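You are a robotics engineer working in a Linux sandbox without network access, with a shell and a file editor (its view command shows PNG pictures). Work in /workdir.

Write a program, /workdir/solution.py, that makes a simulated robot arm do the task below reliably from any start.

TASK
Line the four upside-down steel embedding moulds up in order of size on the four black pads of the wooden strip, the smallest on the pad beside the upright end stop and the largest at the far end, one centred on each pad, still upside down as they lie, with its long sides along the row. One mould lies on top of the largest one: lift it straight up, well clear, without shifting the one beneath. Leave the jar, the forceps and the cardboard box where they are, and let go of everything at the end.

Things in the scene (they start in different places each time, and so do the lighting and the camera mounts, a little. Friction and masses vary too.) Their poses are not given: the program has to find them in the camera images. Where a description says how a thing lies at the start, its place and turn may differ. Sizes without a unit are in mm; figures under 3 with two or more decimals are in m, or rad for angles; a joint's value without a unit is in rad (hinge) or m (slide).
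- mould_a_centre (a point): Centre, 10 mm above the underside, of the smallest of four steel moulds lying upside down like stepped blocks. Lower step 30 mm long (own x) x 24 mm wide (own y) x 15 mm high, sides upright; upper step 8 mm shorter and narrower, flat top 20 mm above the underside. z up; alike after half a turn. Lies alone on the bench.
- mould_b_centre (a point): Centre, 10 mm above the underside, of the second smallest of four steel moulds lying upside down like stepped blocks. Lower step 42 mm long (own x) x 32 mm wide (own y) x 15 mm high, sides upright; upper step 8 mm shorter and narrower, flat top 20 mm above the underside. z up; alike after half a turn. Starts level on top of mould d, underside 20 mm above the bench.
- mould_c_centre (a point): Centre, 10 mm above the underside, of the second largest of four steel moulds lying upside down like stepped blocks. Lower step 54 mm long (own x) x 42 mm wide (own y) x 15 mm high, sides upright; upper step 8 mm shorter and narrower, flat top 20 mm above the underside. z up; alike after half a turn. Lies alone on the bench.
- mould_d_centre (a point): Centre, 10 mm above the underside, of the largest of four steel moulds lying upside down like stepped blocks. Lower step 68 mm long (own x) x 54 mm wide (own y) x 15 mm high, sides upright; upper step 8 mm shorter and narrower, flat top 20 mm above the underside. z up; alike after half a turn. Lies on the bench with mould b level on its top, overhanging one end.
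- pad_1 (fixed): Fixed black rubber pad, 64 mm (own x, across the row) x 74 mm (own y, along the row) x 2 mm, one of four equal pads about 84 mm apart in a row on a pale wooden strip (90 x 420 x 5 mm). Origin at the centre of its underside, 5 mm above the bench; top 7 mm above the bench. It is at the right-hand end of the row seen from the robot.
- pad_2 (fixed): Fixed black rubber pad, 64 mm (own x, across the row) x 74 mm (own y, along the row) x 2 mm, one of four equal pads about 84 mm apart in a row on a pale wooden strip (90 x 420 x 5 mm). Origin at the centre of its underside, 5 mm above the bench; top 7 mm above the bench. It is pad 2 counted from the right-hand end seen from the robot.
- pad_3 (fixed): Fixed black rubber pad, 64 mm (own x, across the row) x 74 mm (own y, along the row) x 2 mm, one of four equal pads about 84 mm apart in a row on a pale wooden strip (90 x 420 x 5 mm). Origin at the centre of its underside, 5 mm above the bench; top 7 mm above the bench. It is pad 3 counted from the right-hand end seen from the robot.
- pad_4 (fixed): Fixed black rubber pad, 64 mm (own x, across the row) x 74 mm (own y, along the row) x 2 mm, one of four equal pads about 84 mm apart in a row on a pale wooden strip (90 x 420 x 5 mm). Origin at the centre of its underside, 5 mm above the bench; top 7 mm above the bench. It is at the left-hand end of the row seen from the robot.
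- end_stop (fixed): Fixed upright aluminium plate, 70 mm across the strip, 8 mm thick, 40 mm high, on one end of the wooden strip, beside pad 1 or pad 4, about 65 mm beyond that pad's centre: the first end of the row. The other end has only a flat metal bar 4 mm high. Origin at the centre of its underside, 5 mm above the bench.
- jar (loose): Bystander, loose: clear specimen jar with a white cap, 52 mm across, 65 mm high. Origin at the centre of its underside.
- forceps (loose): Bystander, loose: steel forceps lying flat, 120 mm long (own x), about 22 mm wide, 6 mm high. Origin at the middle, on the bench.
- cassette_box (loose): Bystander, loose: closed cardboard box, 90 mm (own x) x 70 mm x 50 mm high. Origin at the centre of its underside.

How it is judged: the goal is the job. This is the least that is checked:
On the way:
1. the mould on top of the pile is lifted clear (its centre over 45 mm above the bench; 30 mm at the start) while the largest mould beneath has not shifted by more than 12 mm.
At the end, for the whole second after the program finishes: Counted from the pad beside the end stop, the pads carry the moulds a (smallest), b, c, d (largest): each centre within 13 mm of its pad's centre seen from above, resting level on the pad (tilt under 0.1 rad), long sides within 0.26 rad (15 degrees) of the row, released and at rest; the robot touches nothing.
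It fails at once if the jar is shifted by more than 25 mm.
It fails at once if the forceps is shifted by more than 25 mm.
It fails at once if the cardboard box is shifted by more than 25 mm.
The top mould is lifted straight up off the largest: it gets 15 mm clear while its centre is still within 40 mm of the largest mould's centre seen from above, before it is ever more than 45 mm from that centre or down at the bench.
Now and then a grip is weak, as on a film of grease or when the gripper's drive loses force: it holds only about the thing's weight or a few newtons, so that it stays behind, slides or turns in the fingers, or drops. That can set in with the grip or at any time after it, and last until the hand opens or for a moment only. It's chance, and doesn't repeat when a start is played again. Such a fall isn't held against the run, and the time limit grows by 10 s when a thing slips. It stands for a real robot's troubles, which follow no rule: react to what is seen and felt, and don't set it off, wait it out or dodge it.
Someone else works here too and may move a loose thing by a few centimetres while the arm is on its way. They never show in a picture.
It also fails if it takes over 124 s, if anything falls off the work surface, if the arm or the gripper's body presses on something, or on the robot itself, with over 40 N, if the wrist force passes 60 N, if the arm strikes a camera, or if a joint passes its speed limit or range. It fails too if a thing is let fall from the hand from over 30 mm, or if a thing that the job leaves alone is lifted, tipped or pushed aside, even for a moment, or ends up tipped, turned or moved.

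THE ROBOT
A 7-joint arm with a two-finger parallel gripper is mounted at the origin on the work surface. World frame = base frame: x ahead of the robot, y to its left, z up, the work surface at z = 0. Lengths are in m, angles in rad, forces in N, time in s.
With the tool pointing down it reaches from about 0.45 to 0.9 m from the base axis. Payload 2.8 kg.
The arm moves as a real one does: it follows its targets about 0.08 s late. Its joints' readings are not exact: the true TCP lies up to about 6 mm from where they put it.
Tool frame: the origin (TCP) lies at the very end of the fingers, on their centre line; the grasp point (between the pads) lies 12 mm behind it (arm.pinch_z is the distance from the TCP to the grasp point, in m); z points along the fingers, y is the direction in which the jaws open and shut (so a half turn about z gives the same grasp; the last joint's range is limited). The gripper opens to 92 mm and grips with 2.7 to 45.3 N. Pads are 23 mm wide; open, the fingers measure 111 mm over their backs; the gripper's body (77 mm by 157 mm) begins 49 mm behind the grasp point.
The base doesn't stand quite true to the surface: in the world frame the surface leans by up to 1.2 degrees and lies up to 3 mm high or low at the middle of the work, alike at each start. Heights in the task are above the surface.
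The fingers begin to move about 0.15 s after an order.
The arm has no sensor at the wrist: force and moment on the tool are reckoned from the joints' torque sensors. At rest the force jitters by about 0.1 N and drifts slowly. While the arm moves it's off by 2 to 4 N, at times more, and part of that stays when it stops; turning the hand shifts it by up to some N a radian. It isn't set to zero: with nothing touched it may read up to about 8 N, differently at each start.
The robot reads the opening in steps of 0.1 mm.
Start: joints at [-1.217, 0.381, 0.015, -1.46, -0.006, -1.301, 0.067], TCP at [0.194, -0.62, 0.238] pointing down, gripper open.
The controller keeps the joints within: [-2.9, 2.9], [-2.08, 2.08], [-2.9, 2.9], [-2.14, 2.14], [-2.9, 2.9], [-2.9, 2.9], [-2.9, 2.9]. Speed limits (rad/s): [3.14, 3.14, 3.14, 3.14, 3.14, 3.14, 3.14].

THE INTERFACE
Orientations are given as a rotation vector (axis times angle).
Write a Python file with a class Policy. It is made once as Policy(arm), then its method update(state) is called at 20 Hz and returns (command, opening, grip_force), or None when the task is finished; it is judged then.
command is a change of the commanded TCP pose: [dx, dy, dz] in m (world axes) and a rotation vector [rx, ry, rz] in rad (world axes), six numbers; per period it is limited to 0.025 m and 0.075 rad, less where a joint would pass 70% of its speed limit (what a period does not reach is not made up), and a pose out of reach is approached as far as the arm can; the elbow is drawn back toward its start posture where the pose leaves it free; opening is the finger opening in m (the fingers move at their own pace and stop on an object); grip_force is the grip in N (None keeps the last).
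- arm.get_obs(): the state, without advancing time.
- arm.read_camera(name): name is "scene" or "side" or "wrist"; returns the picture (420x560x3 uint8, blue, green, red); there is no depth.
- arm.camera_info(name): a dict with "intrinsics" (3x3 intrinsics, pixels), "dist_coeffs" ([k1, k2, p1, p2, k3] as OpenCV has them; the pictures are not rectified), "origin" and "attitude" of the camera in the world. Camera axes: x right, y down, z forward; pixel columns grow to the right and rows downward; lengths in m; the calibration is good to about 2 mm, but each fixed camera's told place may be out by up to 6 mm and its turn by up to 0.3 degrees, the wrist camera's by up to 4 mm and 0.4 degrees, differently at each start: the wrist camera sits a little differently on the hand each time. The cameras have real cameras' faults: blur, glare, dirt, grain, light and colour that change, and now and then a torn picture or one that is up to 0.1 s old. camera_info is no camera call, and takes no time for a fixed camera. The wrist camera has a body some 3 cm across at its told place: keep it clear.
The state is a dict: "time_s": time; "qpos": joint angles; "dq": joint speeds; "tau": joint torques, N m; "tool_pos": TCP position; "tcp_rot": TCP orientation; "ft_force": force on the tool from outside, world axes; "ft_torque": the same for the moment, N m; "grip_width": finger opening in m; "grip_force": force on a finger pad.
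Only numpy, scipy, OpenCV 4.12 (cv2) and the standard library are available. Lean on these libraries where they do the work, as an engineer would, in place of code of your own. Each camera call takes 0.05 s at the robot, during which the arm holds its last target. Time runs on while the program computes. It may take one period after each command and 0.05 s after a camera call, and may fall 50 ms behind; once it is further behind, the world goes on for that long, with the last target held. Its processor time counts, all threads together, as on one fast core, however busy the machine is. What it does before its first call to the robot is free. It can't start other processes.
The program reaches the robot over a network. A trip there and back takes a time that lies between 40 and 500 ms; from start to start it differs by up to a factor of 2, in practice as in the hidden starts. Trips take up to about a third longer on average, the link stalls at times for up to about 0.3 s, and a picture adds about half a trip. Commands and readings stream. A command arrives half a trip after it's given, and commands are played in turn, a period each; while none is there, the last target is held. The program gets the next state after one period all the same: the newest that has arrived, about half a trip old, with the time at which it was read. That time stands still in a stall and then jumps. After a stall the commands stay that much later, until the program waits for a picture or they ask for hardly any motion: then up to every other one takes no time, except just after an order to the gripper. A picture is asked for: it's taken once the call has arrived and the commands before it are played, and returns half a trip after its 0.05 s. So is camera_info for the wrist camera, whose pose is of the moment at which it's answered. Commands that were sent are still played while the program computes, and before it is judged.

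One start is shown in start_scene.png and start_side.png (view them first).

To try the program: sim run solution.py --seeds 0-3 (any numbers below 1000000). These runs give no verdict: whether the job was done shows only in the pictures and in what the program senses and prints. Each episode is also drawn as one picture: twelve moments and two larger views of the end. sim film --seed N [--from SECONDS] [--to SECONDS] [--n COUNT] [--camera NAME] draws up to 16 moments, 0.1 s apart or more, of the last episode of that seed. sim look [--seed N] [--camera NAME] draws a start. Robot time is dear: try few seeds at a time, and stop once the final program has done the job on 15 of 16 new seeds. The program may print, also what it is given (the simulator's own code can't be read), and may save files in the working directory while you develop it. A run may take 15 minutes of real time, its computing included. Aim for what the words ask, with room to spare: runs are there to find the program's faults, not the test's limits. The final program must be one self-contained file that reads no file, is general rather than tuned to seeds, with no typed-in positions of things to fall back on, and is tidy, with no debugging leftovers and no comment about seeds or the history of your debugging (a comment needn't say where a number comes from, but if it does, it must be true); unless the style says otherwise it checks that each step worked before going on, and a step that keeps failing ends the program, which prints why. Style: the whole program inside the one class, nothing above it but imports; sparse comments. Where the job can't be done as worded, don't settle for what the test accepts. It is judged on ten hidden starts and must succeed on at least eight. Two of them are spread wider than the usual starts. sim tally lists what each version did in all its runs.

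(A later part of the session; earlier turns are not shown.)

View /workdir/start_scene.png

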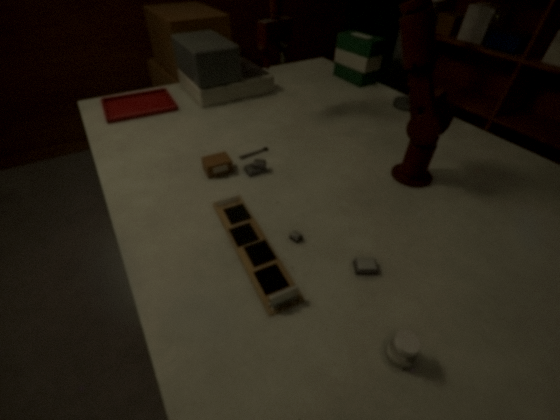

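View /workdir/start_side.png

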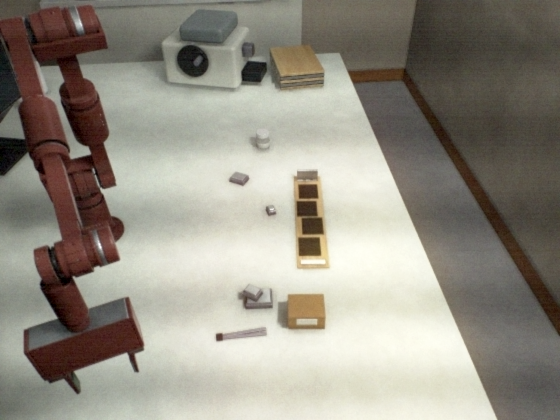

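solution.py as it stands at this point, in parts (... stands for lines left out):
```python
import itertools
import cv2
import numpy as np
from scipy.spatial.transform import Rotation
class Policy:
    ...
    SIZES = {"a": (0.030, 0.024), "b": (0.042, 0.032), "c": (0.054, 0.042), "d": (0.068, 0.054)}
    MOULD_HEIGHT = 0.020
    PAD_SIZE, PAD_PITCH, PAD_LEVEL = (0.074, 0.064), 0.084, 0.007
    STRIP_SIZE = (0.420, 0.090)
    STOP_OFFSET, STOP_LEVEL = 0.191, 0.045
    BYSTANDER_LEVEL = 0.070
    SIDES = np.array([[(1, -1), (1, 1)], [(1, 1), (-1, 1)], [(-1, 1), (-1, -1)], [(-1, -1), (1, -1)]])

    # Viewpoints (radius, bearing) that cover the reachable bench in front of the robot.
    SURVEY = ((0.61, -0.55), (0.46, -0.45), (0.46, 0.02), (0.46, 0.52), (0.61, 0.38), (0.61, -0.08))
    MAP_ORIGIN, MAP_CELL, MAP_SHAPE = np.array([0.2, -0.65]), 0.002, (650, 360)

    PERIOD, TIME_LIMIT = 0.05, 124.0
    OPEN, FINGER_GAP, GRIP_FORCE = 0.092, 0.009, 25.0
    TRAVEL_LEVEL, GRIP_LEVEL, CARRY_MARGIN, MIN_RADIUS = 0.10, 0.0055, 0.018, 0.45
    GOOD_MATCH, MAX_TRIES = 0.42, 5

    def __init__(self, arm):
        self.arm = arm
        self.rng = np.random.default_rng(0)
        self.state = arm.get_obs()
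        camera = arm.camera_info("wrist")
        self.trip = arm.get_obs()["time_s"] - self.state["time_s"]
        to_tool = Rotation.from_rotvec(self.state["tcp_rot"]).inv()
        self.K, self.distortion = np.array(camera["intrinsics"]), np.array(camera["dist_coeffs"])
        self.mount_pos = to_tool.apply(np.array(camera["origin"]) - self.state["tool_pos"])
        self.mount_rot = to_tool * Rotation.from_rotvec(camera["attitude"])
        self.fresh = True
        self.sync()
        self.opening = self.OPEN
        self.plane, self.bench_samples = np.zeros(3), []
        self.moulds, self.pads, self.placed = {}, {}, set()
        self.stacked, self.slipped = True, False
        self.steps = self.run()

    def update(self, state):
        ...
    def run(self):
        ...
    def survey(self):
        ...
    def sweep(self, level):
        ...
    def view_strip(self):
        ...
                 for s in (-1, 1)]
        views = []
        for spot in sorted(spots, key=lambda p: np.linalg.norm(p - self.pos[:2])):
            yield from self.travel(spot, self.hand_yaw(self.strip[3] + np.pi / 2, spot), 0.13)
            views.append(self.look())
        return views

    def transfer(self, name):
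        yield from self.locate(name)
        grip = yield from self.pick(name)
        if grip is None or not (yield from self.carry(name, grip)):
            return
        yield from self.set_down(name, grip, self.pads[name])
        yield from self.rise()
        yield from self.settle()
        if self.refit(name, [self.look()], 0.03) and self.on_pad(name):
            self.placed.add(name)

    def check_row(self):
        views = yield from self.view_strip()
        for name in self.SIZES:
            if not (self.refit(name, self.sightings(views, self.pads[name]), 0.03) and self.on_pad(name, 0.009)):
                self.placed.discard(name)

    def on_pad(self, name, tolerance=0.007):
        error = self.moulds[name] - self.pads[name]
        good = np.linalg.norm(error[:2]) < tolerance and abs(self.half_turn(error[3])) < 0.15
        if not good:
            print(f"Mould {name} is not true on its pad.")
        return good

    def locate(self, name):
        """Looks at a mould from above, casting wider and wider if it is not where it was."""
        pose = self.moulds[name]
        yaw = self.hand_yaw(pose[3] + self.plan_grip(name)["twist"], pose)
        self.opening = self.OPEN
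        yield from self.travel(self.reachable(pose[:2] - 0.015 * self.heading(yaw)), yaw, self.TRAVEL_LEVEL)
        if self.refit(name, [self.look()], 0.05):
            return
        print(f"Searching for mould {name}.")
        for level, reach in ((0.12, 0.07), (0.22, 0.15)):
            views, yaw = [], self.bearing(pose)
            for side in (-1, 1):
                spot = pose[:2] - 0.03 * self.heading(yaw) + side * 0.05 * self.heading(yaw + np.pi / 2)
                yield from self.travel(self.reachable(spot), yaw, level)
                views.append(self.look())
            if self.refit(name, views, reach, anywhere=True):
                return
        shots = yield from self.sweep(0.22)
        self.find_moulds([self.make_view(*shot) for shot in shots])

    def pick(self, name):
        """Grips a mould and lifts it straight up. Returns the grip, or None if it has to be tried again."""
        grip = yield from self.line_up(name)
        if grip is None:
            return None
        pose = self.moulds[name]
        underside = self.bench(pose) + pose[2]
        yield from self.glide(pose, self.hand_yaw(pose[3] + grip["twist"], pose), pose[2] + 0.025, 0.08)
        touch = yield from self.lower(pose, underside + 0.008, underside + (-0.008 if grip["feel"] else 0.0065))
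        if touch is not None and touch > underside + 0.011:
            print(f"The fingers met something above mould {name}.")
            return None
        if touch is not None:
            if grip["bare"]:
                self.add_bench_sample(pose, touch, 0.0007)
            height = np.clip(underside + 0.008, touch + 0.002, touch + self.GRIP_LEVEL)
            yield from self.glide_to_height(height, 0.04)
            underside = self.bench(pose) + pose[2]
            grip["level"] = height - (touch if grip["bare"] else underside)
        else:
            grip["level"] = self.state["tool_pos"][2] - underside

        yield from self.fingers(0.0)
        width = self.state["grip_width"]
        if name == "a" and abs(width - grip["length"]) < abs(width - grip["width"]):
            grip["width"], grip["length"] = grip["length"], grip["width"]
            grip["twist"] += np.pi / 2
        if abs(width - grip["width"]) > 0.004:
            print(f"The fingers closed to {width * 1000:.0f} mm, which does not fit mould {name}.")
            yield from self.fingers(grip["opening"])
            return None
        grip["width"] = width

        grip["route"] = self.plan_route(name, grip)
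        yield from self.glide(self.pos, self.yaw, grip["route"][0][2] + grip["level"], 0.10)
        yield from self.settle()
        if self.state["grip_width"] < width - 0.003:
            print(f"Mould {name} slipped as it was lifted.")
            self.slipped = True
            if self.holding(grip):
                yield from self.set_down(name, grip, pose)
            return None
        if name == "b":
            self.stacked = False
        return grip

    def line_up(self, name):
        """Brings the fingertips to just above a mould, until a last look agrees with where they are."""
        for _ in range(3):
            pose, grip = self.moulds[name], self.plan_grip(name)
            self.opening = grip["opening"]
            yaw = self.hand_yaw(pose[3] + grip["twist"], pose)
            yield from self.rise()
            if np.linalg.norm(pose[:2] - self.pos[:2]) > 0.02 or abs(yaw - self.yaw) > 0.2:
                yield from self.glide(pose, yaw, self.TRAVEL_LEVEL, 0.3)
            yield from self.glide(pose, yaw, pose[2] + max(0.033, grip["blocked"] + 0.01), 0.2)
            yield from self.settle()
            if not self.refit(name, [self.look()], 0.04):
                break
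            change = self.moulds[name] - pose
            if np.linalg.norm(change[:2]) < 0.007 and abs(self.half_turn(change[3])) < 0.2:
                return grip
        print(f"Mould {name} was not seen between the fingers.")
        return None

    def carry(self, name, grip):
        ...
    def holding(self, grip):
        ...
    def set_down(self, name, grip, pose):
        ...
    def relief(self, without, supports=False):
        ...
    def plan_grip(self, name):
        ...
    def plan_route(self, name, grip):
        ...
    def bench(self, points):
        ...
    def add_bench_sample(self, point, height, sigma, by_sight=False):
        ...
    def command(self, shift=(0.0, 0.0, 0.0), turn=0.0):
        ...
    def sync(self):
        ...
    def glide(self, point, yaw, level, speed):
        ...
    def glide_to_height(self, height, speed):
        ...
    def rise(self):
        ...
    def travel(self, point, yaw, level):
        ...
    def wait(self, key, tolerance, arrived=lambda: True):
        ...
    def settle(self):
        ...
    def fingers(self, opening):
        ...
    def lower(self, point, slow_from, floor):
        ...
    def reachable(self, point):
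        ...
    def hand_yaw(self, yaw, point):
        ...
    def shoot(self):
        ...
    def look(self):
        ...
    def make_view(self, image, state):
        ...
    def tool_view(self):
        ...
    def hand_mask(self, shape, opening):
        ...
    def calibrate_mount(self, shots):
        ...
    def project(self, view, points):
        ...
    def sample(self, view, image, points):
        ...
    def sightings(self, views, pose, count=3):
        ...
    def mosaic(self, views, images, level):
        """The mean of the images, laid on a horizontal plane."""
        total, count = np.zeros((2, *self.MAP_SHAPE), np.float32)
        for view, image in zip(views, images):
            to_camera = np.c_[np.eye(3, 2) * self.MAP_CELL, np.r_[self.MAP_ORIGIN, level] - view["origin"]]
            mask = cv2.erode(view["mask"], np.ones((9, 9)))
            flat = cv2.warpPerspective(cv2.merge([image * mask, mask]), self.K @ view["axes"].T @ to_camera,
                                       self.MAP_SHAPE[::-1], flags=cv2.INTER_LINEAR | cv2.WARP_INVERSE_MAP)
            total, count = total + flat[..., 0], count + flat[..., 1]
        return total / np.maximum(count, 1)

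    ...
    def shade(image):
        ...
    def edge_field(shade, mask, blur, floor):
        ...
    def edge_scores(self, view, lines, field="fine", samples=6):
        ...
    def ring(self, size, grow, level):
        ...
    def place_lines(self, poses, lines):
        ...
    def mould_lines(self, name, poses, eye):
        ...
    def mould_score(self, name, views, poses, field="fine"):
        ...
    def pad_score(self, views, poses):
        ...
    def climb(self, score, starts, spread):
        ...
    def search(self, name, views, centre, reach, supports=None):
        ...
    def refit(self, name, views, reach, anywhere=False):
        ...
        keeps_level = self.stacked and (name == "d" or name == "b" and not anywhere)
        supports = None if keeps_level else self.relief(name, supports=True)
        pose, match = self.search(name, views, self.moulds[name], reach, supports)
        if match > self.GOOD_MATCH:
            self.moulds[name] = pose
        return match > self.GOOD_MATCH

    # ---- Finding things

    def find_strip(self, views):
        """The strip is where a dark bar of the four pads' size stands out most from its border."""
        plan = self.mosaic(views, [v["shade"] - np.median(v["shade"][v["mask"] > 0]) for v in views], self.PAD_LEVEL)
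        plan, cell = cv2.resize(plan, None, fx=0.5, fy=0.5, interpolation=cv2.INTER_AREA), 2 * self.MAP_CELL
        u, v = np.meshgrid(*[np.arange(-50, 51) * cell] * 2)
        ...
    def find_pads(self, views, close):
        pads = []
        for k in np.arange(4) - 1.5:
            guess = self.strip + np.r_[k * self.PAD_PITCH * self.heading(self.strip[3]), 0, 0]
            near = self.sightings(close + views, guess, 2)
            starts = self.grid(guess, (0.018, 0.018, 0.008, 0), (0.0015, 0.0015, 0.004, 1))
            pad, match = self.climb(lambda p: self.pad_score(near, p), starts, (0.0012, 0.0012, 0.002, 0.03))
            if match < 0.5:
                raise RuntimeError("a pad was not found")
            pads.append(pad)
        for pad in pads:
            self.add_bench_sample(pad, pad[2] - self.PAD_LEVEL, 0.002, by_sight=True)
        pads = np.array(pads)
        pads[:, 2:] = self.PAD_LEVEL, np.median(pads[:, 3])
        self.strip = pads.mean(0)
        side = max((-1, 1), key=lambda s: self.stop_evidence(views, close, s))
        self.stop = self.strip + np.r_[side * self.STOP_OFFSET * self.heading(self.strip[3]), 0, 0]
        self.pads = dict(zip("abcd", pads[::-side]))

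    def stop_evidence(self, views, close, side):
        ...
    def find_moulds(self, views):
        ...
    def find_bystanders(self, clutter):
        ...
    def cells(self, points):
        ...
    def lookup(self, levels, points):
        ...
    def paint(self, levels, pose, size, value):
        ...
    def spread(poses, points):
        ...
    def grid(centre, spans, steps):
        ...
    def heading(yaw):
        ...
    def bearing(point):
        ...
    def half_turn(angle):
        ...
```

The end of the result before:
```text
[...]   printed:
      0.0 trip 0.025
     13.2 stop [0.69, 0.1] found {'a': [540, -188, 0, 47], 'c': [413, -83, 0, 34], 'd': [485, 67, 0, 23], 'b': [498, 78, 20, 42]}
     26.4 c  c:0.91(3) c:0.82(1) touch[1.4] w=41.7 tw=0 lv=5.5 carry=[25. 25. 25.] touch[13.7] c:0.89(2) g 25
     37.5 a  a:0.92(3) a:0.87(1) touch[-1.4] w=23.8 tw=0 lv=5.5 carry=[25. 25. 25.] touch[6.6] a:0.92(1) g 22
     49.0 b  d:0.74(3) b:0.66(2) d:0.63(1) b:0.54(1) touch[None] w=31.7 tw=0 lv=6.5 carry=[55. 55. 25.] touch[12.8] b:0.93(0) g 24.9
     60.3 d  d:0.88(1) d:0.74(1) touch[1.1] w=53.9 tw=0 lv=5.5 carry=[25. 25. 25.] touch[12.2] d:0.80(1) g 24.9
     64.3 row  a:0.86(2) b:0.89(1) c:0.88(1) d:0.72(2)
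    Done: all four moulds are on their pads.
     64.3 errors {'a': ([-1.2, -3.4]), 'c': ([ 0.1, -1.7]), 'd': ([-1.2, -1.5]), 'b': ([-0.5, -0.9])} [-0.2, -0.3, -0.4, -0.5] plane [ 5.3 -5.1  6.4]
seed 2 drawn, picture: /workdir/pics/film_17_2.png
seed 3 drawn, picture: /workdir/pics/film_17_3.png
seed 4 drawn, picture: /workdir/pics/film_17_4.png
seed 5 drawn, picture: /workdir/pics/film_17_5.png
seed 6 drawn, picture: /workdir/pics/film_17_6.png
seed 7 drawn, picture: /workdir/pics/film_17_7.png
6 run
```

```bash
cd /workdir; sim film --seed 3 --from 27 --to 36 --n 8 --camera side; python3 - <<'E'
import pickle,glob,numpy as np
np.set_printoptions(precision=1,suppress=True)
for f in sorted(glob.glob('data/r*'))[2:]:
    D=pickle.load(open(f,'rb'));L=D['log'];print(D['ev'][1][:40])
    out=[]
    for k in range(1,len(L)):
        if (L[k][2]==0)!=(L[k-1][2]==0):
            st=L[k+2][0]
            if L[k][2]==0:
                F=[x for x in D['fits'] if D['shots'][x[0]-1][1]['time_s']<st['time_s']][-1]; n=F[1]; o=(st['tool_pos'][:2]-F[2][0][:2])*1e3
            else: out.append(f"{n} pick{o} place{(st['tool_pos'][:2]-D['pads'][n][:2])*1e3}")
    print('   ',*out)
E
```

View /workdir/pics/film_17_5.png

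```text
picture: /workdir/pics/part_0_3.png
 13.1 stop [0.04, 0.31] found {'a': [409
    c pick[-0.6 -0.1] place[-0.2  0.1] a pick[ 0.1 -0. ] place[-0.8 -0.1] b pick[-0.2 -0.2] place[0.4 0.1] d pick[-1.5  0.8] place[0.1 0. ]
 12.6 stop [0.51, 0.13] found {'a': [490
    c pick[0.  0.1] place[-0.9 -0.2] a pick[-0.9  0.1] place[ 0.8 -0.2] b pick[-0.1  0. ] place[0.2 0. ] d pick[-2.2  0.1] place[-0.7 -0.2]
 12.8 stop [-0.02, 0.42] found {'a': [48
    c pick[-2.8 -0.5] place[0.5 0. ] a pick[-1.1 -0.5] place[0.2 0. ] b pick[-0.3 -0.2] place[-0.5  0. ] d pick[-0.6  0.2] place[-1.4  0.3]
 13.3 stop [-0.0, 0.45] found {'a': [447
    c pick[-1.1 -0.3] place[-0.1  0.1] a pick[-1.8 -0.4] place[0.2 0.1] b pick[-0.4  0.1] place[-0.5 -0.1] d pick[-0.9  0.3] place[-0.9  0. ]
 12.9 stop [0.63, 0.11] found {'a': [535
    c pick[-0.1 -0.1] place[-1.1 -0.2] a pick[-0.6  0.1] place[ 1.  -0.2] b pick[-1.8 -0.3] place[-0.4 -0. ] d pick[-0.6 -0.1] place[-1.  -0.3]
 13.2 stop [0.69, 0.1] found {'a': [540,
    c pick[-0.2  0.1] place[ 0.2 -0.1] a pick[-0.9  0.3] place[-0.4  0. ] b pick[-0.  -0.2] place[-0.1 -0. ] d pick[-1.8 -0.3] place[-0.9 -0.2]
```

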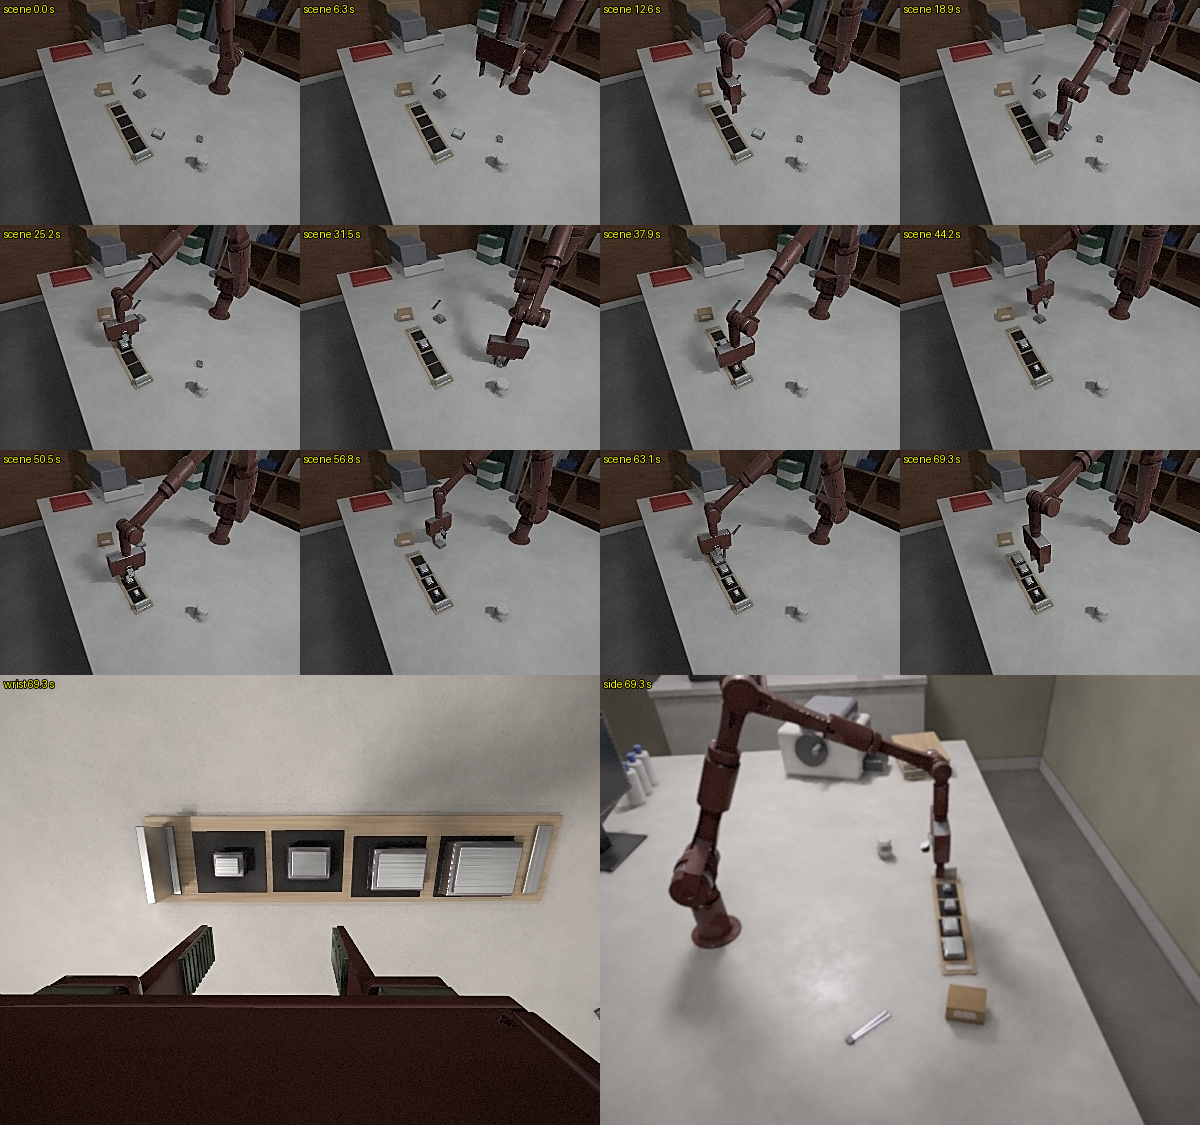

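```bash
cd /workdir; cat > dev/ov.py <<'E'
import sys,glob,pickle; sys.path.insert(0,'.')
from solution import *
def mk(D):
    P=Policy.__new__(Policy); P.rng=np.random.default_rng(0); P.mount_pos,P.mount_rot,P.K=D['mount']; P.plane=D['plane']; return P
def draw(P,v,nm,p,txt,R=60,S=280):
    L=P.project(v,P.mould_lines(nm,p[None],v['origin']))[0]; c=L.mean((0,1)).round()
    im=cv2.resize(cv2.getRectSubPix(v['image'],(2*R+1,2*R+1),tuple(map(float,c))),(S,S),interpolation=cv2.INTER_CUBIC);k=S/(2*R+1)
    for l in L:
        q=((l-c+R+.5)*k-.5)
        for t in np.linspace(0,1,6): cv2.circle(im,tuple((q[0]*t+q[1]*(1-t)).round().astype(int)),1,(0,0,255),-1)
    cv2.putText(im,txt,(3,14),0,.5,(0,255,255),1); return im
def sheet(T,n=6):
    T+=[T[0]*0]*(-len(T)%n); cv2.imwrite('m.png',np.vstack([np.hstack(T[i:i+n]) for i in range(0,len(T),n)]))
if __name__=='__main__':
    A=[]
    for i,f in list(enumerate(sorted(glob.glob('data/r*'))))[int(sys.argv[1]):]:
        D=pickle.load(open(f,'rb')); P=mk(D)
        for k,(n,nm,(p,s),pl) in enumerate(D['fits'][:-4]):
            if nm=='d' and D['fits'][k+1][0]==n: continue
            P.plane=pl; A.append((s-(0.3 if (i==2 and k<2) else 0),draw(P,P.make_view(*D['shots'][n-1]),nm,p,f'{i}.{k} {nm} {s:.2f}')))
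    A.sort(key=lambda a:a[0]); sheet([a[1] for a in A[:24]])
E
python3 dev/ov.py 0
```

View /workdir/m.png

View /workdir/pics/part_0_3.png

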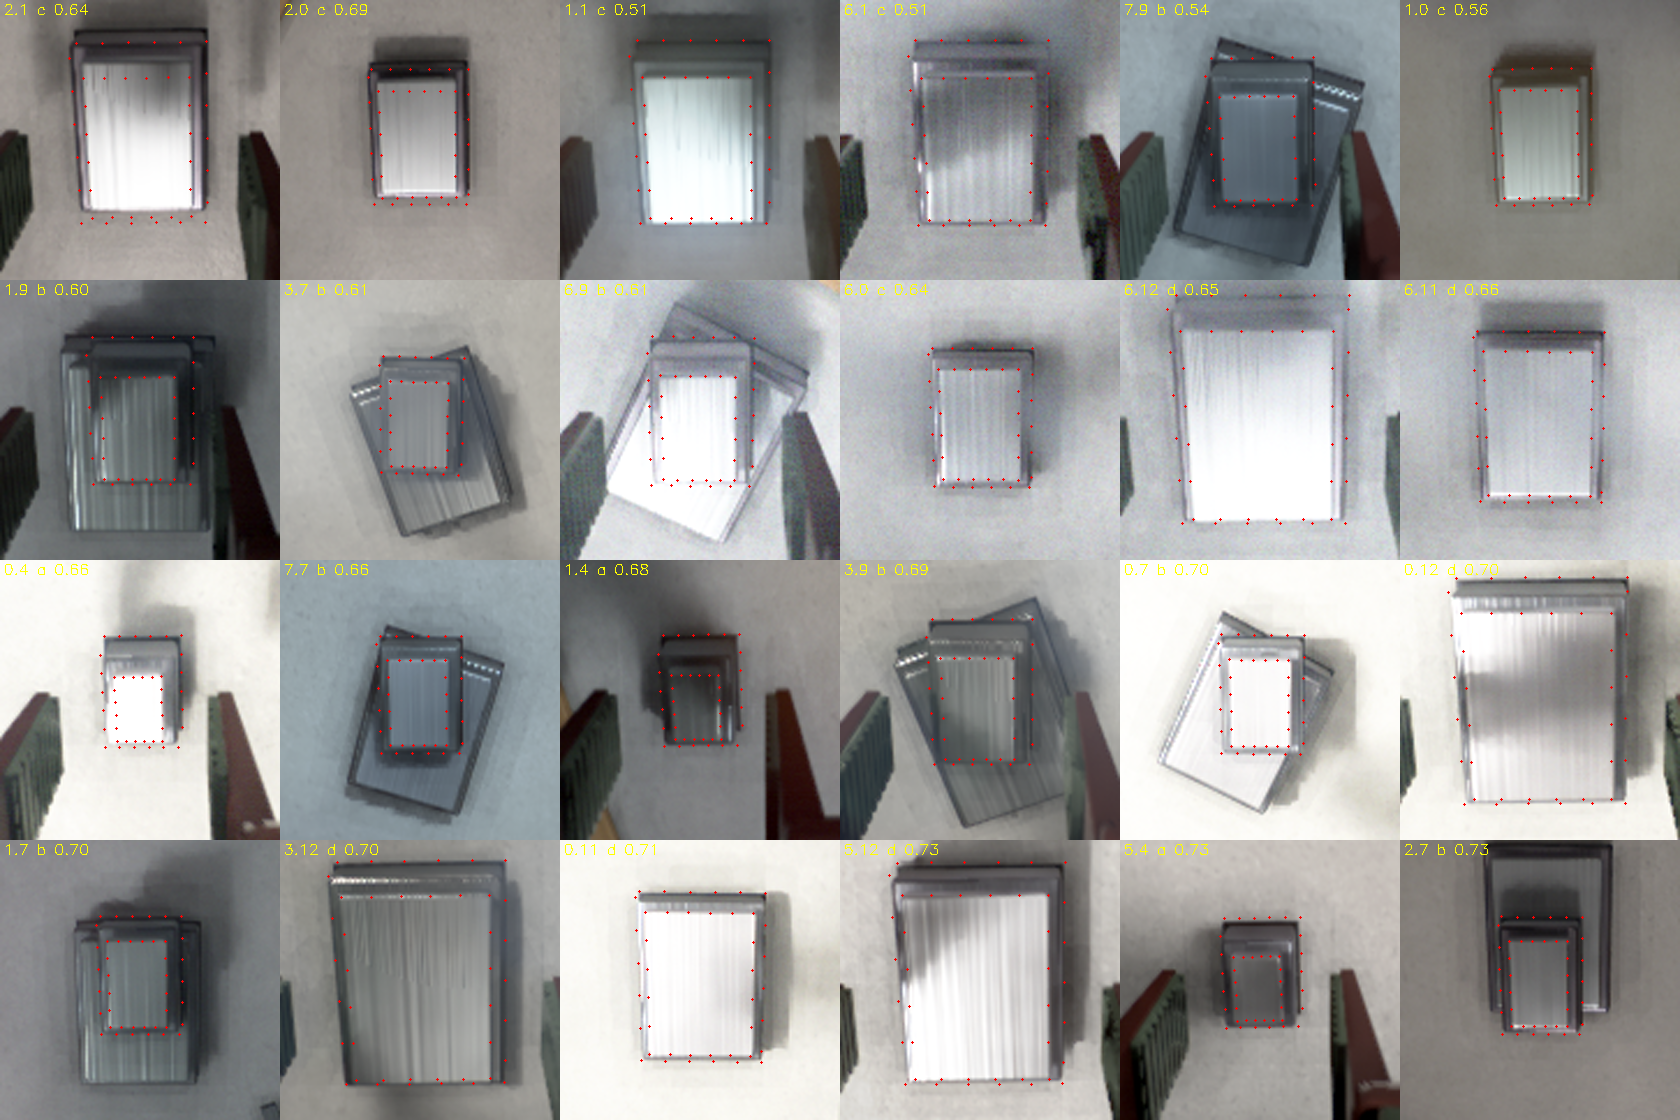

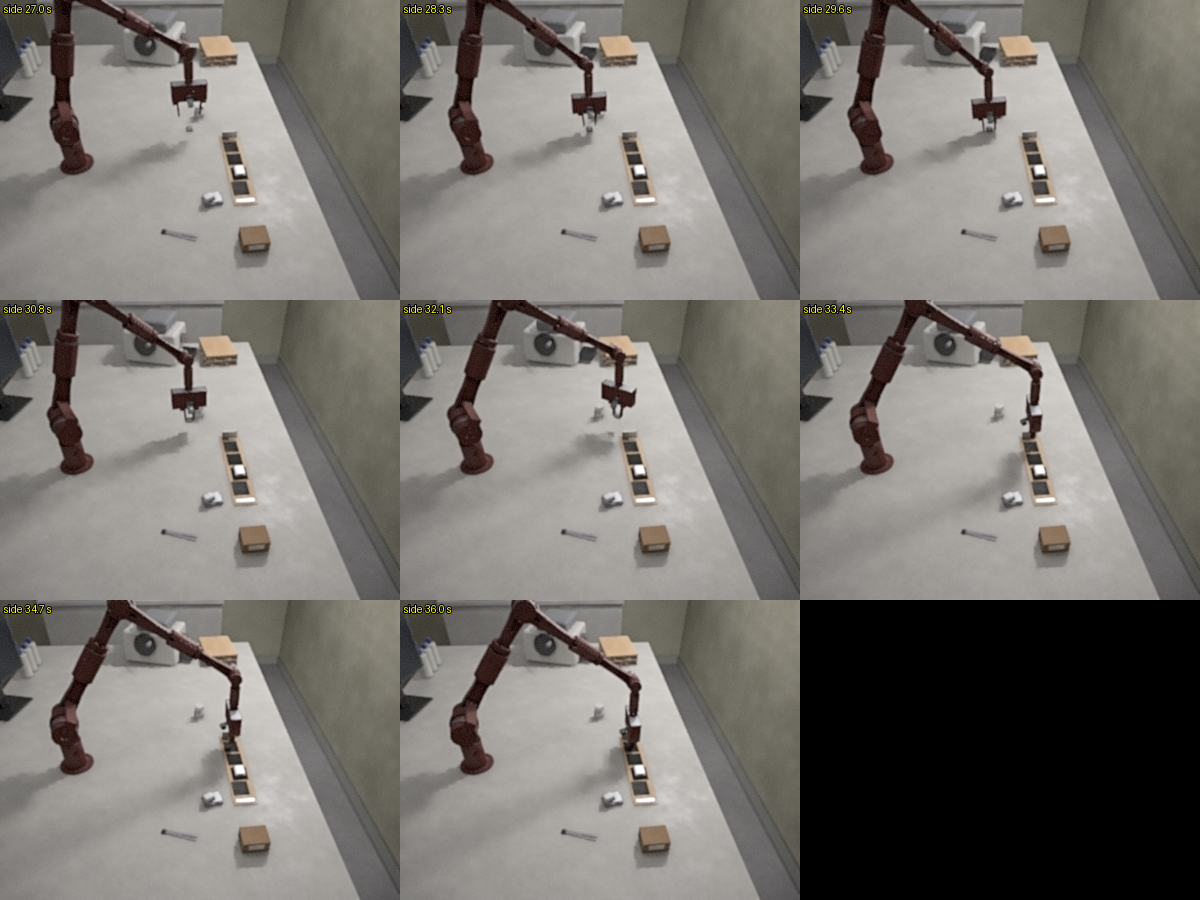

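```bash
cd /workdir; cat > dev/var.py <<'E'
from ov import *
from multiprocessing import Pool
def field(kind):
    def ef(shade,mask,blur,floor):
        sm=cv2.GaussianBlur(shade,(0,0),blur)
        gx,gy=cv2.Sobel(sm,-1,1,0,scale=1/8),cv2.Sobel(sm,-1,0,1,scale=1/8); e=gx*gx+gy*gy
        if kind[0]=='loc': den=e+floor**2*kind[2]+kind[1]*cv2.GaussianBlur(e,(0,0),2)
        elif kind[0]=='hp':
            gx=gx-kind[1]*cv2.GaussianBlur(gx,(0,0),2.5);gy=gy-kind[1]*cv2.GaussianBlur(gy,(0,0),2.5);den=gx*gx+gy*gy+floor**2*kind[2]
        w=mask/np.sqrt(den); return cv2.merge([gx*w,gy*w,mask])
    return ef
def run(kind):
    cv2.setNumThreads(1);M=[];E=[];S=[];N=[]
    for i,f in enumerate(sorted(glob.glob('data/r*'))):
        D=pickle.load(open(f,'rb')); P=mk(D); P.edge_field=field(kind)
        for k,(n,nm,(p,s),pl) in enumerate(D['fits'][:-4]):
            if nm=='d' and D['fits'][k+1][0]==n or abs(p[2]-.007)<.002: continue
            if i==2 and k<2: p=np.r_[.5625,.0985,0,p[3]]
            v=[P.make_view(*D['shots'][n-1])]
            q,s=P.climb(lambda x:P.mould_score(nm,v,x),P.grid(p,(.002,.002,0,.04),(.001,.001,1,.04)),(.0007,.0007,0,.02))
            G=P.grid(q,(.012,.012,0,0),(.001,.001,1,1)); G=G[abs(G[:,:2]-q[:2]).max(1)>.0035]
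            G=np.r_[G,P.grid(q+(0,0,0,np.pi/2),(.012,.012,0,0),(.001,.001,1,1))]
            M.append(s-P.mould_score(nm,v,G).max()); S.append(s)
    return kind,np.sort(M)[:8].round(2),np.mean(M).round(3),np.sort(S)[:4].round(2),np.mean(S).round(2)
for r in Pool(4).map(run,[('loc',0,1),('loc',1,1),('loc',1,.25),('loc',0,.25),('hp',1,1),('hp',1,.25),('hp',.6,.5),('hp',.6,.2)]): print(r)
E
python3 dev/var.py
```

```text
(('loc', 0, 1), array([0.04, 0.05, 0.11, 0.12, 0.14, 0.16, 0.16, 0.17], dtype=float32), np.float32(0.289), array([0.52, 0.57, 0.6 , 0.61]), np.float64(0.78))
(('loc', 1, 1), array([0.02, 0.03, 0.09, 0.11, 0.11, 0.11, 0.11, 0.13], dtype=float32), np.float32(0.239), array([0.43, 0.45, 0.48, 0.51]), np.float64(0.63))
(('loc', 1, 0.25), array([0.02, 0.02, 0.08, 0.09, 0.09, 0.1 , 0.1 , 0.13], dtype=float32), np.float32(0.24), array([0.45, 0.47, 0.5 , 0.53]), np.float64(0.66))
(('loc', 0, 0.25), array([0.02, 0.03, 0.07, 0.09, 0.13, 0.13, 0.15, 0.15], dtype=float32), np.float32(0.289), array([0.58, 0.61, 0.65, 0.68]), np.float64(0.85))
(('hp', 1, 1), array([0.02, 0.08, 0.08, 0.12, 0.12, 0.17, 0.18, 0.18], dtype=float32), np.float32(0.283), array([0.44, 0.48, 0.53, 0.55]), np.float64(0.72))
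(('hp', 1, 0.25), array([0.04, 0.06, 0.07, 0.12, 0.13, 0.16, 0.17, 0.2 ], dtype=float32), np.float32(0.308), array([0.52, 0.55, 0.6 , 0.63]), np.float64(0.81))
(('hp', 0.6, 0.5), array([0.03, 0.07, 0.08, 0.16, 0.16, 0.17, 0.18, 0.19], dtype=float32), np.float32(0.312), array([0.53, 0.57, 0.61, 0.66]), np.float64(0.8))
(('hp', 0.6, 0.2), array([0.03, 0.06, 0.06, 0.15, 0.16, 0.16, 0.16, 0.17], dtype=float32), np.float32(0.318), array([0.56, 0.59, 0.64, 0.7 ]), np.float64(0.85))
```

```bash
cd /workdir; python3 - <<'E'
s=open('/workdir/solution.py').read()
def rep(a,b):
    global s
    assert s.count(a)==1,a
    s=s.replace(a,b)
old=s[s.index('    def transfer'):s.index('    def pick')]
new='''    def transfer(self, name):
        yield from self.locate(name)
        if not self.on_pad(name):
            grip = yield from self.pick(name)
            if grip is None or not (yield from self.carry(name, grip)):
                return
            yield from self.set_down(name, grip, self.pads[name])
            yield from self.rise()
            yield from self.settle()
            if not (self.refit(name, [self.look()], 0.03, self.SURE_MATCH) and self.on_pad(name)):
                print(f"Mould {name} was not seen to lie true on its pad.")
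                return
        self.placed.add(name)

    def check_row(self):
        views = yield from self.view_strip()
        for name in self.SIZES:
            near = self.sightings(views, self.pads[name])
            if not (self.refit(name, near, 0.03, self.FAIR_MATCH) and self.on_pad(name, 0.009)):
                print(f"Mould {name} no longer seems to lie true on its pad.")
                self.placed.discard(name)

    def on_pad(self, name, tolerance=0.007):
        error = self.moulds[name] - self.pads[name]
        return np.linalg.norm(error[:2]) < tolerance and abs(self.half_turn(error[3])) < 0.15

    def locate(self, name):
        """Looks for a mould from above, more widely the more often it has been missed."""
        pose = self.moulds[name]
        self.opening = self.OPEN
        if self.misses[name] == 0:
            yaw = self.hand_yaw(pose[3] + self.plan_grip(name)["twist"], pose)
            yield from self.travel(self.reachable(pose[:2] - 0.015 * self.heading(yaw)), yaw, self.TRAVEL_LEVEL)
            if self.refit(name, [self.look()], 0.05, self.SURE_MATCH):
                return
        print(f"Searching for mould {name}.")
        stages = ((0.11, 0.07, 0.5), (0.20, 0.15, self.FAIR_MATCH))
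        for level, reach, least in stages[max(self.misses[name] - 1, 0):]:
            views, yaw = [], self.bearing(pose)
            for side in (-1, 1):
                spot = pose[:2] - 0.03 * self.heading(yaw) + side * 0.04 * self.heading(yaw + np.pi / 2)
                yield from self.travel(self.reachable(spot), yaw, level)
                views.append(self.look())
            if self.refit(name, views, reach, least):
                return
        shots = yield from self.sweep(0.22)
        self.find_moulds([self.make_view(*shot) for shot in shots])

'''
s=s.replace(old,new)
rep("    GOOD_MATCH, MAX_TRIES = 0.42, 5\n","    FAIR_MATCH, SURE_MATCH, MAX_TRIES = 0.40, 0.55, 5\n")
rep("        self.stacked, self.slipped = True, False\n","        self.misses = dict.fromkeys(self.SIZES, 0)\n        self.stacked, self.slipped = True, False\n")
rep('''        grip = yield from self.line_up(name)
''','''        self.misses[name] += 1
        grip = yield from self.line_up(name)
''')
rep('''        grip["width"] = width

''','''        grip["width"], self.misses[name] = width, 0
        self.stacked = self.stacked and name != "b"

''')
rep('''        if name == "b":
            self.stacked = False
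''','')
rep("[self.look()], 0.04):","[self.look()], 0.04, self.FAIR_MATCH):")
old=s[s.index('    def refit'):s.index('    # ---- Finding things')]
s=s.replace(old,'''    def refit(self, name, views, reach, least):
        """Updates a mould's pose from new views and says whether it matched well enough."""
        if not views:
            return False
        piled = self.stacked and name in "bd"
        if piled and name == "b":
            self.refit("d", views, min(reach, 0.07), self.FAIR_MATCH)
        pose, match = self.search(name, views, self.moulds[name], reach, None if piled else self.relief(name, supports=True))
        if match > least:
            self.moulds[name] = pose
        return match > least

''')
rep("self.add_bench_sample(pad, pad[2] - self.PAD_LEVEL, 0.002, by_sight=True)","self.add_bench_sample(pad, pad[2] - self.PAD_LEVEL + self.SIGHT_READS_LOW, 0.002, by_sight=True)")
rep("    MAP_ORIGIN,","    SIGHT_READS_LOW = 0.0015\n    MAP_ORIGIN,")
open('/workdir/solution.py','w').write(s)
E
cat > dev/drop.py <<'E'

Logged = Policy
class Policy(Logged):
    def carry(s,name,grip):
        s.done=getattr(s,'done',[])
        if not hasattr(s,'victims'):
            r=np.random.default_rng(int(abs(s.moulds['a'][0])*1e4)); s.victims={'b':r.uniform(.05,.9),str(r.choice(list('aacd'))):r.uniform(.3,.95)}
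        at=None
        if name in s.victims and name not in s.done:
            s.done.append(name); R=grip['route']; at=s.victims[name]*(np.linalg.norm(R[1,:2]-R[0,:2])+np.linalg.norm(R[2,:2]-R[1,:2]))
        g=super().carry(name,grip); d=0;k=0
        try:
            while True:
                c=next(g); d+=np.linalg.norm(c[0][:2])
                if at is not None and d>at and k<4:
                    k+=1; c=(c[0],grip['width']+0.004,c[2])
                    if k==1: s.p('INJECT',name,s.pos*1e3)
                yield c
        except StopIteration as e: return e.value
E
cat solution.py dev/wrap.py dev/drop.py > dev/dropped.py; sim run dev/dropped.py --seeds 8-11 | sed 's/array//g'
```

```text
seed 8: ran (85.54 s, 3.22 s of it while the program computed)
  peaks (forces smoothed over 0.04 s; joint_speed as a share of its limit): {'wrist_N': 20.79, 'joint_speed': 0.51}; upsets: ['mould_a was moved 16 mm at 13.2 s']
  printed:
      0.0 trip 0.025
     13.8 stop [0.43, 0.13] found {'a': [494, 119, 0, -4], 'c': [398, -241, 0, 49], 'd': [476, 10, 0, 56], 'b': [490, 25, 20, 56]}
     27.0 c  c:0.74(3) c:0.75(1) touch[None] w=41.6 tw=0 lv=6.6 carry=[25. 25. 25.] touch[16.0] c:0.94(1) g 25
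     40.6 a  a:0.88(18) a:0.76(1) touch[0.1] w=23.8 tw=0 lv=5.5 carry=[25. 25. 25.] touch[None] a:0.89(2) g 24.9
     48.0 INJECT b [525.6  -5.8  65.8]
    Mould b was dropped.
     48.5 b  d:0.46(4) b:0.75(4) d:0.44(12) b:0.66(1) touch[None] w=31.7 tw=0 lv=6.0 carry=[55. 55. 25.] g 25
     59.4 b  b:0.78(32) b:0.78(1) touch[-2.2] w=31.7 tw=0 lv=3.3 carry=[25. 25. 25.] touch[8.7] b:0.90(1) g 25
     69.9 INJECT d [568.6 125.   34.6]
    Mould d was dropped.
     70.5 d  d:0.84(12) d:0.75(2) touch[-1.0] w=53.7 tw=0 lv=5.5 carry=[25. 25. 25.] g 25
     80.2 d  d:0.58(37) d:0.59(4) touch[6.1] w=54.3 tw=0 lv=4.6 carry=[25. 25. 25.] touch[16.4] d:0.87(3) g 24.7
     83.9 row  a:0.77(1) b:0.82(2) c:0.86(2) d:0.76(3)
    Done: all four moulds are on their pads.
     83.9 errors {'a': ([-0.7, -2.2]), 'c': ([-0.9, -3.4]), 'd': ([ 4. , -4.1]), 'b': ([-1.2, -1.5])} [-1.4, 0.3, 0.9, -0.3] plane [1.6 3.8 3. ]
seed 9: ran (81.62 s, 2.64 s of it while the program computed)
  peaks (forces smoothed over 0.04 s; joint_speed as a share of its limit): {'wrist_N': 16.17, 'joint_speed': 0.46}; upsets: ['mould_a was moved 22 mm at 12.7 s']
  printed:
      0.0 trip 0.0333
     13.2 stop [0.03, 0.68] found {'a': [498, 49, 0, 44], 'c': [460, 230, 0, 15], 'd': [531, -310, 0, -64], 'b': [534, -329, 20, -46]}
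     22.9 INJECT c [635.6 -35.6  35.5]
    Mould c was dropped.
     23.9 c  c:0.62(2) c:0.57(1) touch[1.5] w=41.7 tw=0 lv=5.5 carry=[25. 25. 25.] g 25
     34.3 c  c:0.89(12) c:0.88(1) touch[3.4] w=41.9 tw=0 lv=1.9 carry=[25. 25. 25.] touch[7.7] c:0.88(1) g 25
     45.0 a  a:0.84(21) a:0.81(1) touch[-1.6] w=23.8 tw=0 lv=5.5 carry=[25. 25. 25.] touch[10.2] a:0.87(1) g 25
     54.5 INJECT b [528.6 -45.5  63.9]
    Mould b was dropped.
     55.1 b  d:0.53(1) b:0.60(1) d:0.50(0) b:0.71(1) touch[None] w=31.7 tw=0 lv=5.6 carry=[55. 55. 25.] g 24.9
     65.4 b  b:0.72(15) b:0.75(0) touch[-0.9] w=31.9 tw=0 lv=5.5 carry=[25. 25. 25.] touch[11.0] b:0.82(0) g 24.9
     76.2 d  d:0.58(1) d:0.66(1) touch[None] w=53.7 tw=0 lv=6.6 carry=[25. 25. 25.] touch[13.6] d:0.83(2) g 25
     79.9 row  a:0.74(2) b:0.82(1) c:0.89(2) d:0.80(2)
    Done: all four moulds are on their pads.
     79.9 errors {'a': ([-1. , -1.9]), 'c': ([-0.3, -2.8]), 'd': ([ 0.7, -0.6]), 'b': ([0.5, 0.5])} [-0.4, -0.5, 0.1, -0.5] plane [ 5.1 -3.9  6.7]
seed 10: ran (77.46 s, 3.19 s of it while the program computed)
  peaks (forces smoothed over 0.04 s; joint_speed as a share of its limit): {'wrist_N': 19.24, 'joint_speed': 0.51}
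  printed:
      0.0 trip 0.0333
     13.2 stop [-0.03, 0.4] found {'a': [413, 139, 0, -81], 'c': [506, -11, 0, -46], 'd': [525, -219, 0, 37], 'b': [540, -213, 20, 35]}
     26.4 c  c:0.75(2) c:0.76(2) touch[1.2] w=41.7 tw=0 lv=5.5 carry=[25. 25. 25.] touch[10.7] c:0.94(3) g 25
     38.4 a  a:0.92(1) a:0.88(1) touch[0.5] w=23.8 tw=0 lv=5.5 carry=[25. 25. 25.] touch[12.6] a:0.88(0) g 24.9
     52.2 INJECT b [ 547.2 -180.7   62.4]
    Mould b was dropped.
     52.8 b  d:0.65(3) b:0.77(2) d:0.55(1) b:0.50(7) d:0.46(2) b:0.79(6) d:0.64(2) b:0.62(1) touch[None] w=31.7 tw=0 lv=6.3 carry=[55. 55. 25.] g 25
     63.2 b  b:0.89(39) b:0.88(2) touch[0.3] w=31.7 tw=0 lv=5.5 carry=[25. 25. 25.] touch[12.2] b:0.95(1) g 25
     70.1 INJECT d [ 628.6 -244.6   30.7]
    Mould d was dropped.
     70.8 d  d:0.80(1) d:0.70(1) touch[0.1] w=53.7 tw=0 lv=5.5 carry=[25. 25. 25.] g 16.6
     72.2 d  d:0.91(3) g 0
     75.8 row  a:0.82(1) b:0.89(1) c:0.86(1) d:0.79(2)
    Done: all four moulds are on their pads.
     75.8 errors {'a': ([-0.8, -0.4]), 'c': ([-1.4, -2.5]), 'd': ([-3.7,  0.3]), 'b': ([-1.9,  0.1])} [-1.3, 0.2, -2.0, 0.2] plane [ 6.7 -7.9  6.4]
seed 11: stopped at 124.01 s: out of time (124.01 s, 5.18 s of it while the program computed)
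  peaks (forces smoothed over 0.04 s; joint_speed as a share of its limit): {'wrist_N': 30.83, 'joint_speed': 0.38}
  printed:
      0.0 trip 0.025
     13.1 stop [-0.07, 0.43] found {'a': [408, -262, 0, 79], 'c': [559, 269, 0, -37], 'd': [531, -13, 0, -99], 'b': [532, 2, 20, -83]}
     28.8 c  c:0.58(3) c:0.46(4) touch[7.9] w=41.9 tw=0 lv=2.0 carry=[25. 25. 25.] touch[5.5] c:0.90(2) g 25
     36.3 INJECT a [ 532.  -134.6   32.7]
    Mould a was dropped.
     36.8 a  a:0.82(2) a:0.65(1) touch[-2.9] w=23.8 tw=0 lv=5.5 carry=[25. 25. 25.] g 24.9
     47.1 a  a:0.88(5) a:0.69(1) touch[-0.5] w=23.8 tw=0 lv=5.0 carry=[25. 25. 25.] touch[10.9] a:0.88(2) g 24.8
     52.2 INJECT b [556.9  -7.   64. ]
    Mould b was dropped.
     52.8 b  d:0.55(4) b:0.65(4) d:0.60(0) b:0.64(1) touch[None] w=31.7 tw=0 lv=6.3 carry=[55. 55. 25.] g 24.9
    The fingers met something above mould b.
     59.2 b  b:0.60(11) b:0.59(4) touch[17.6] g 0
    Searching for mould b.
    Mould b was not seen between the fingers.
     66.5 b  b:0.55(7) b:0.53(9) b:0.52(9) b:0.54(9) g 0
    Searching for mould b.
    Mould b was not seen between the fingers.
     77.2 b  b:0.47(127) b:0.54(38) b:0.46(19) b:0.55(4) g 0
    Searching for mould b.
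     87.2 stop [-0.07, 0.43] found {'a': [657, 33, 7, 81], 'c': [638, -134, 7, 81], 'd': [667, -419, 0, -10], 'b': [586, -23, 0, 82]}
     97.3 b  b:0.60(3) touch[None] w=41.7 tw=90 lv=6.7 carry=[88. 88. 25.] touch[13.8] b:0.88(2) g 25
    Searching for mould d.
    113.6 stop [-0.07, 0.43] found {'a': [657, 33, 7, 81], 'c': [638, -134, 7, 81], 'd': [531, -12, 0, -97], 'b': [645, -52, 7, 80]}
seed 8 drawn, picture: /workdir/pics/film_21_8.png
seed 9 drawn, picture: /workdir/pics/film_21_9.png
seed 10 drawn, picture: /workdir/pics/film_21_10.png
seed 11 drawn, picture: /workdir/pics/film_21_11.png
4 run
```

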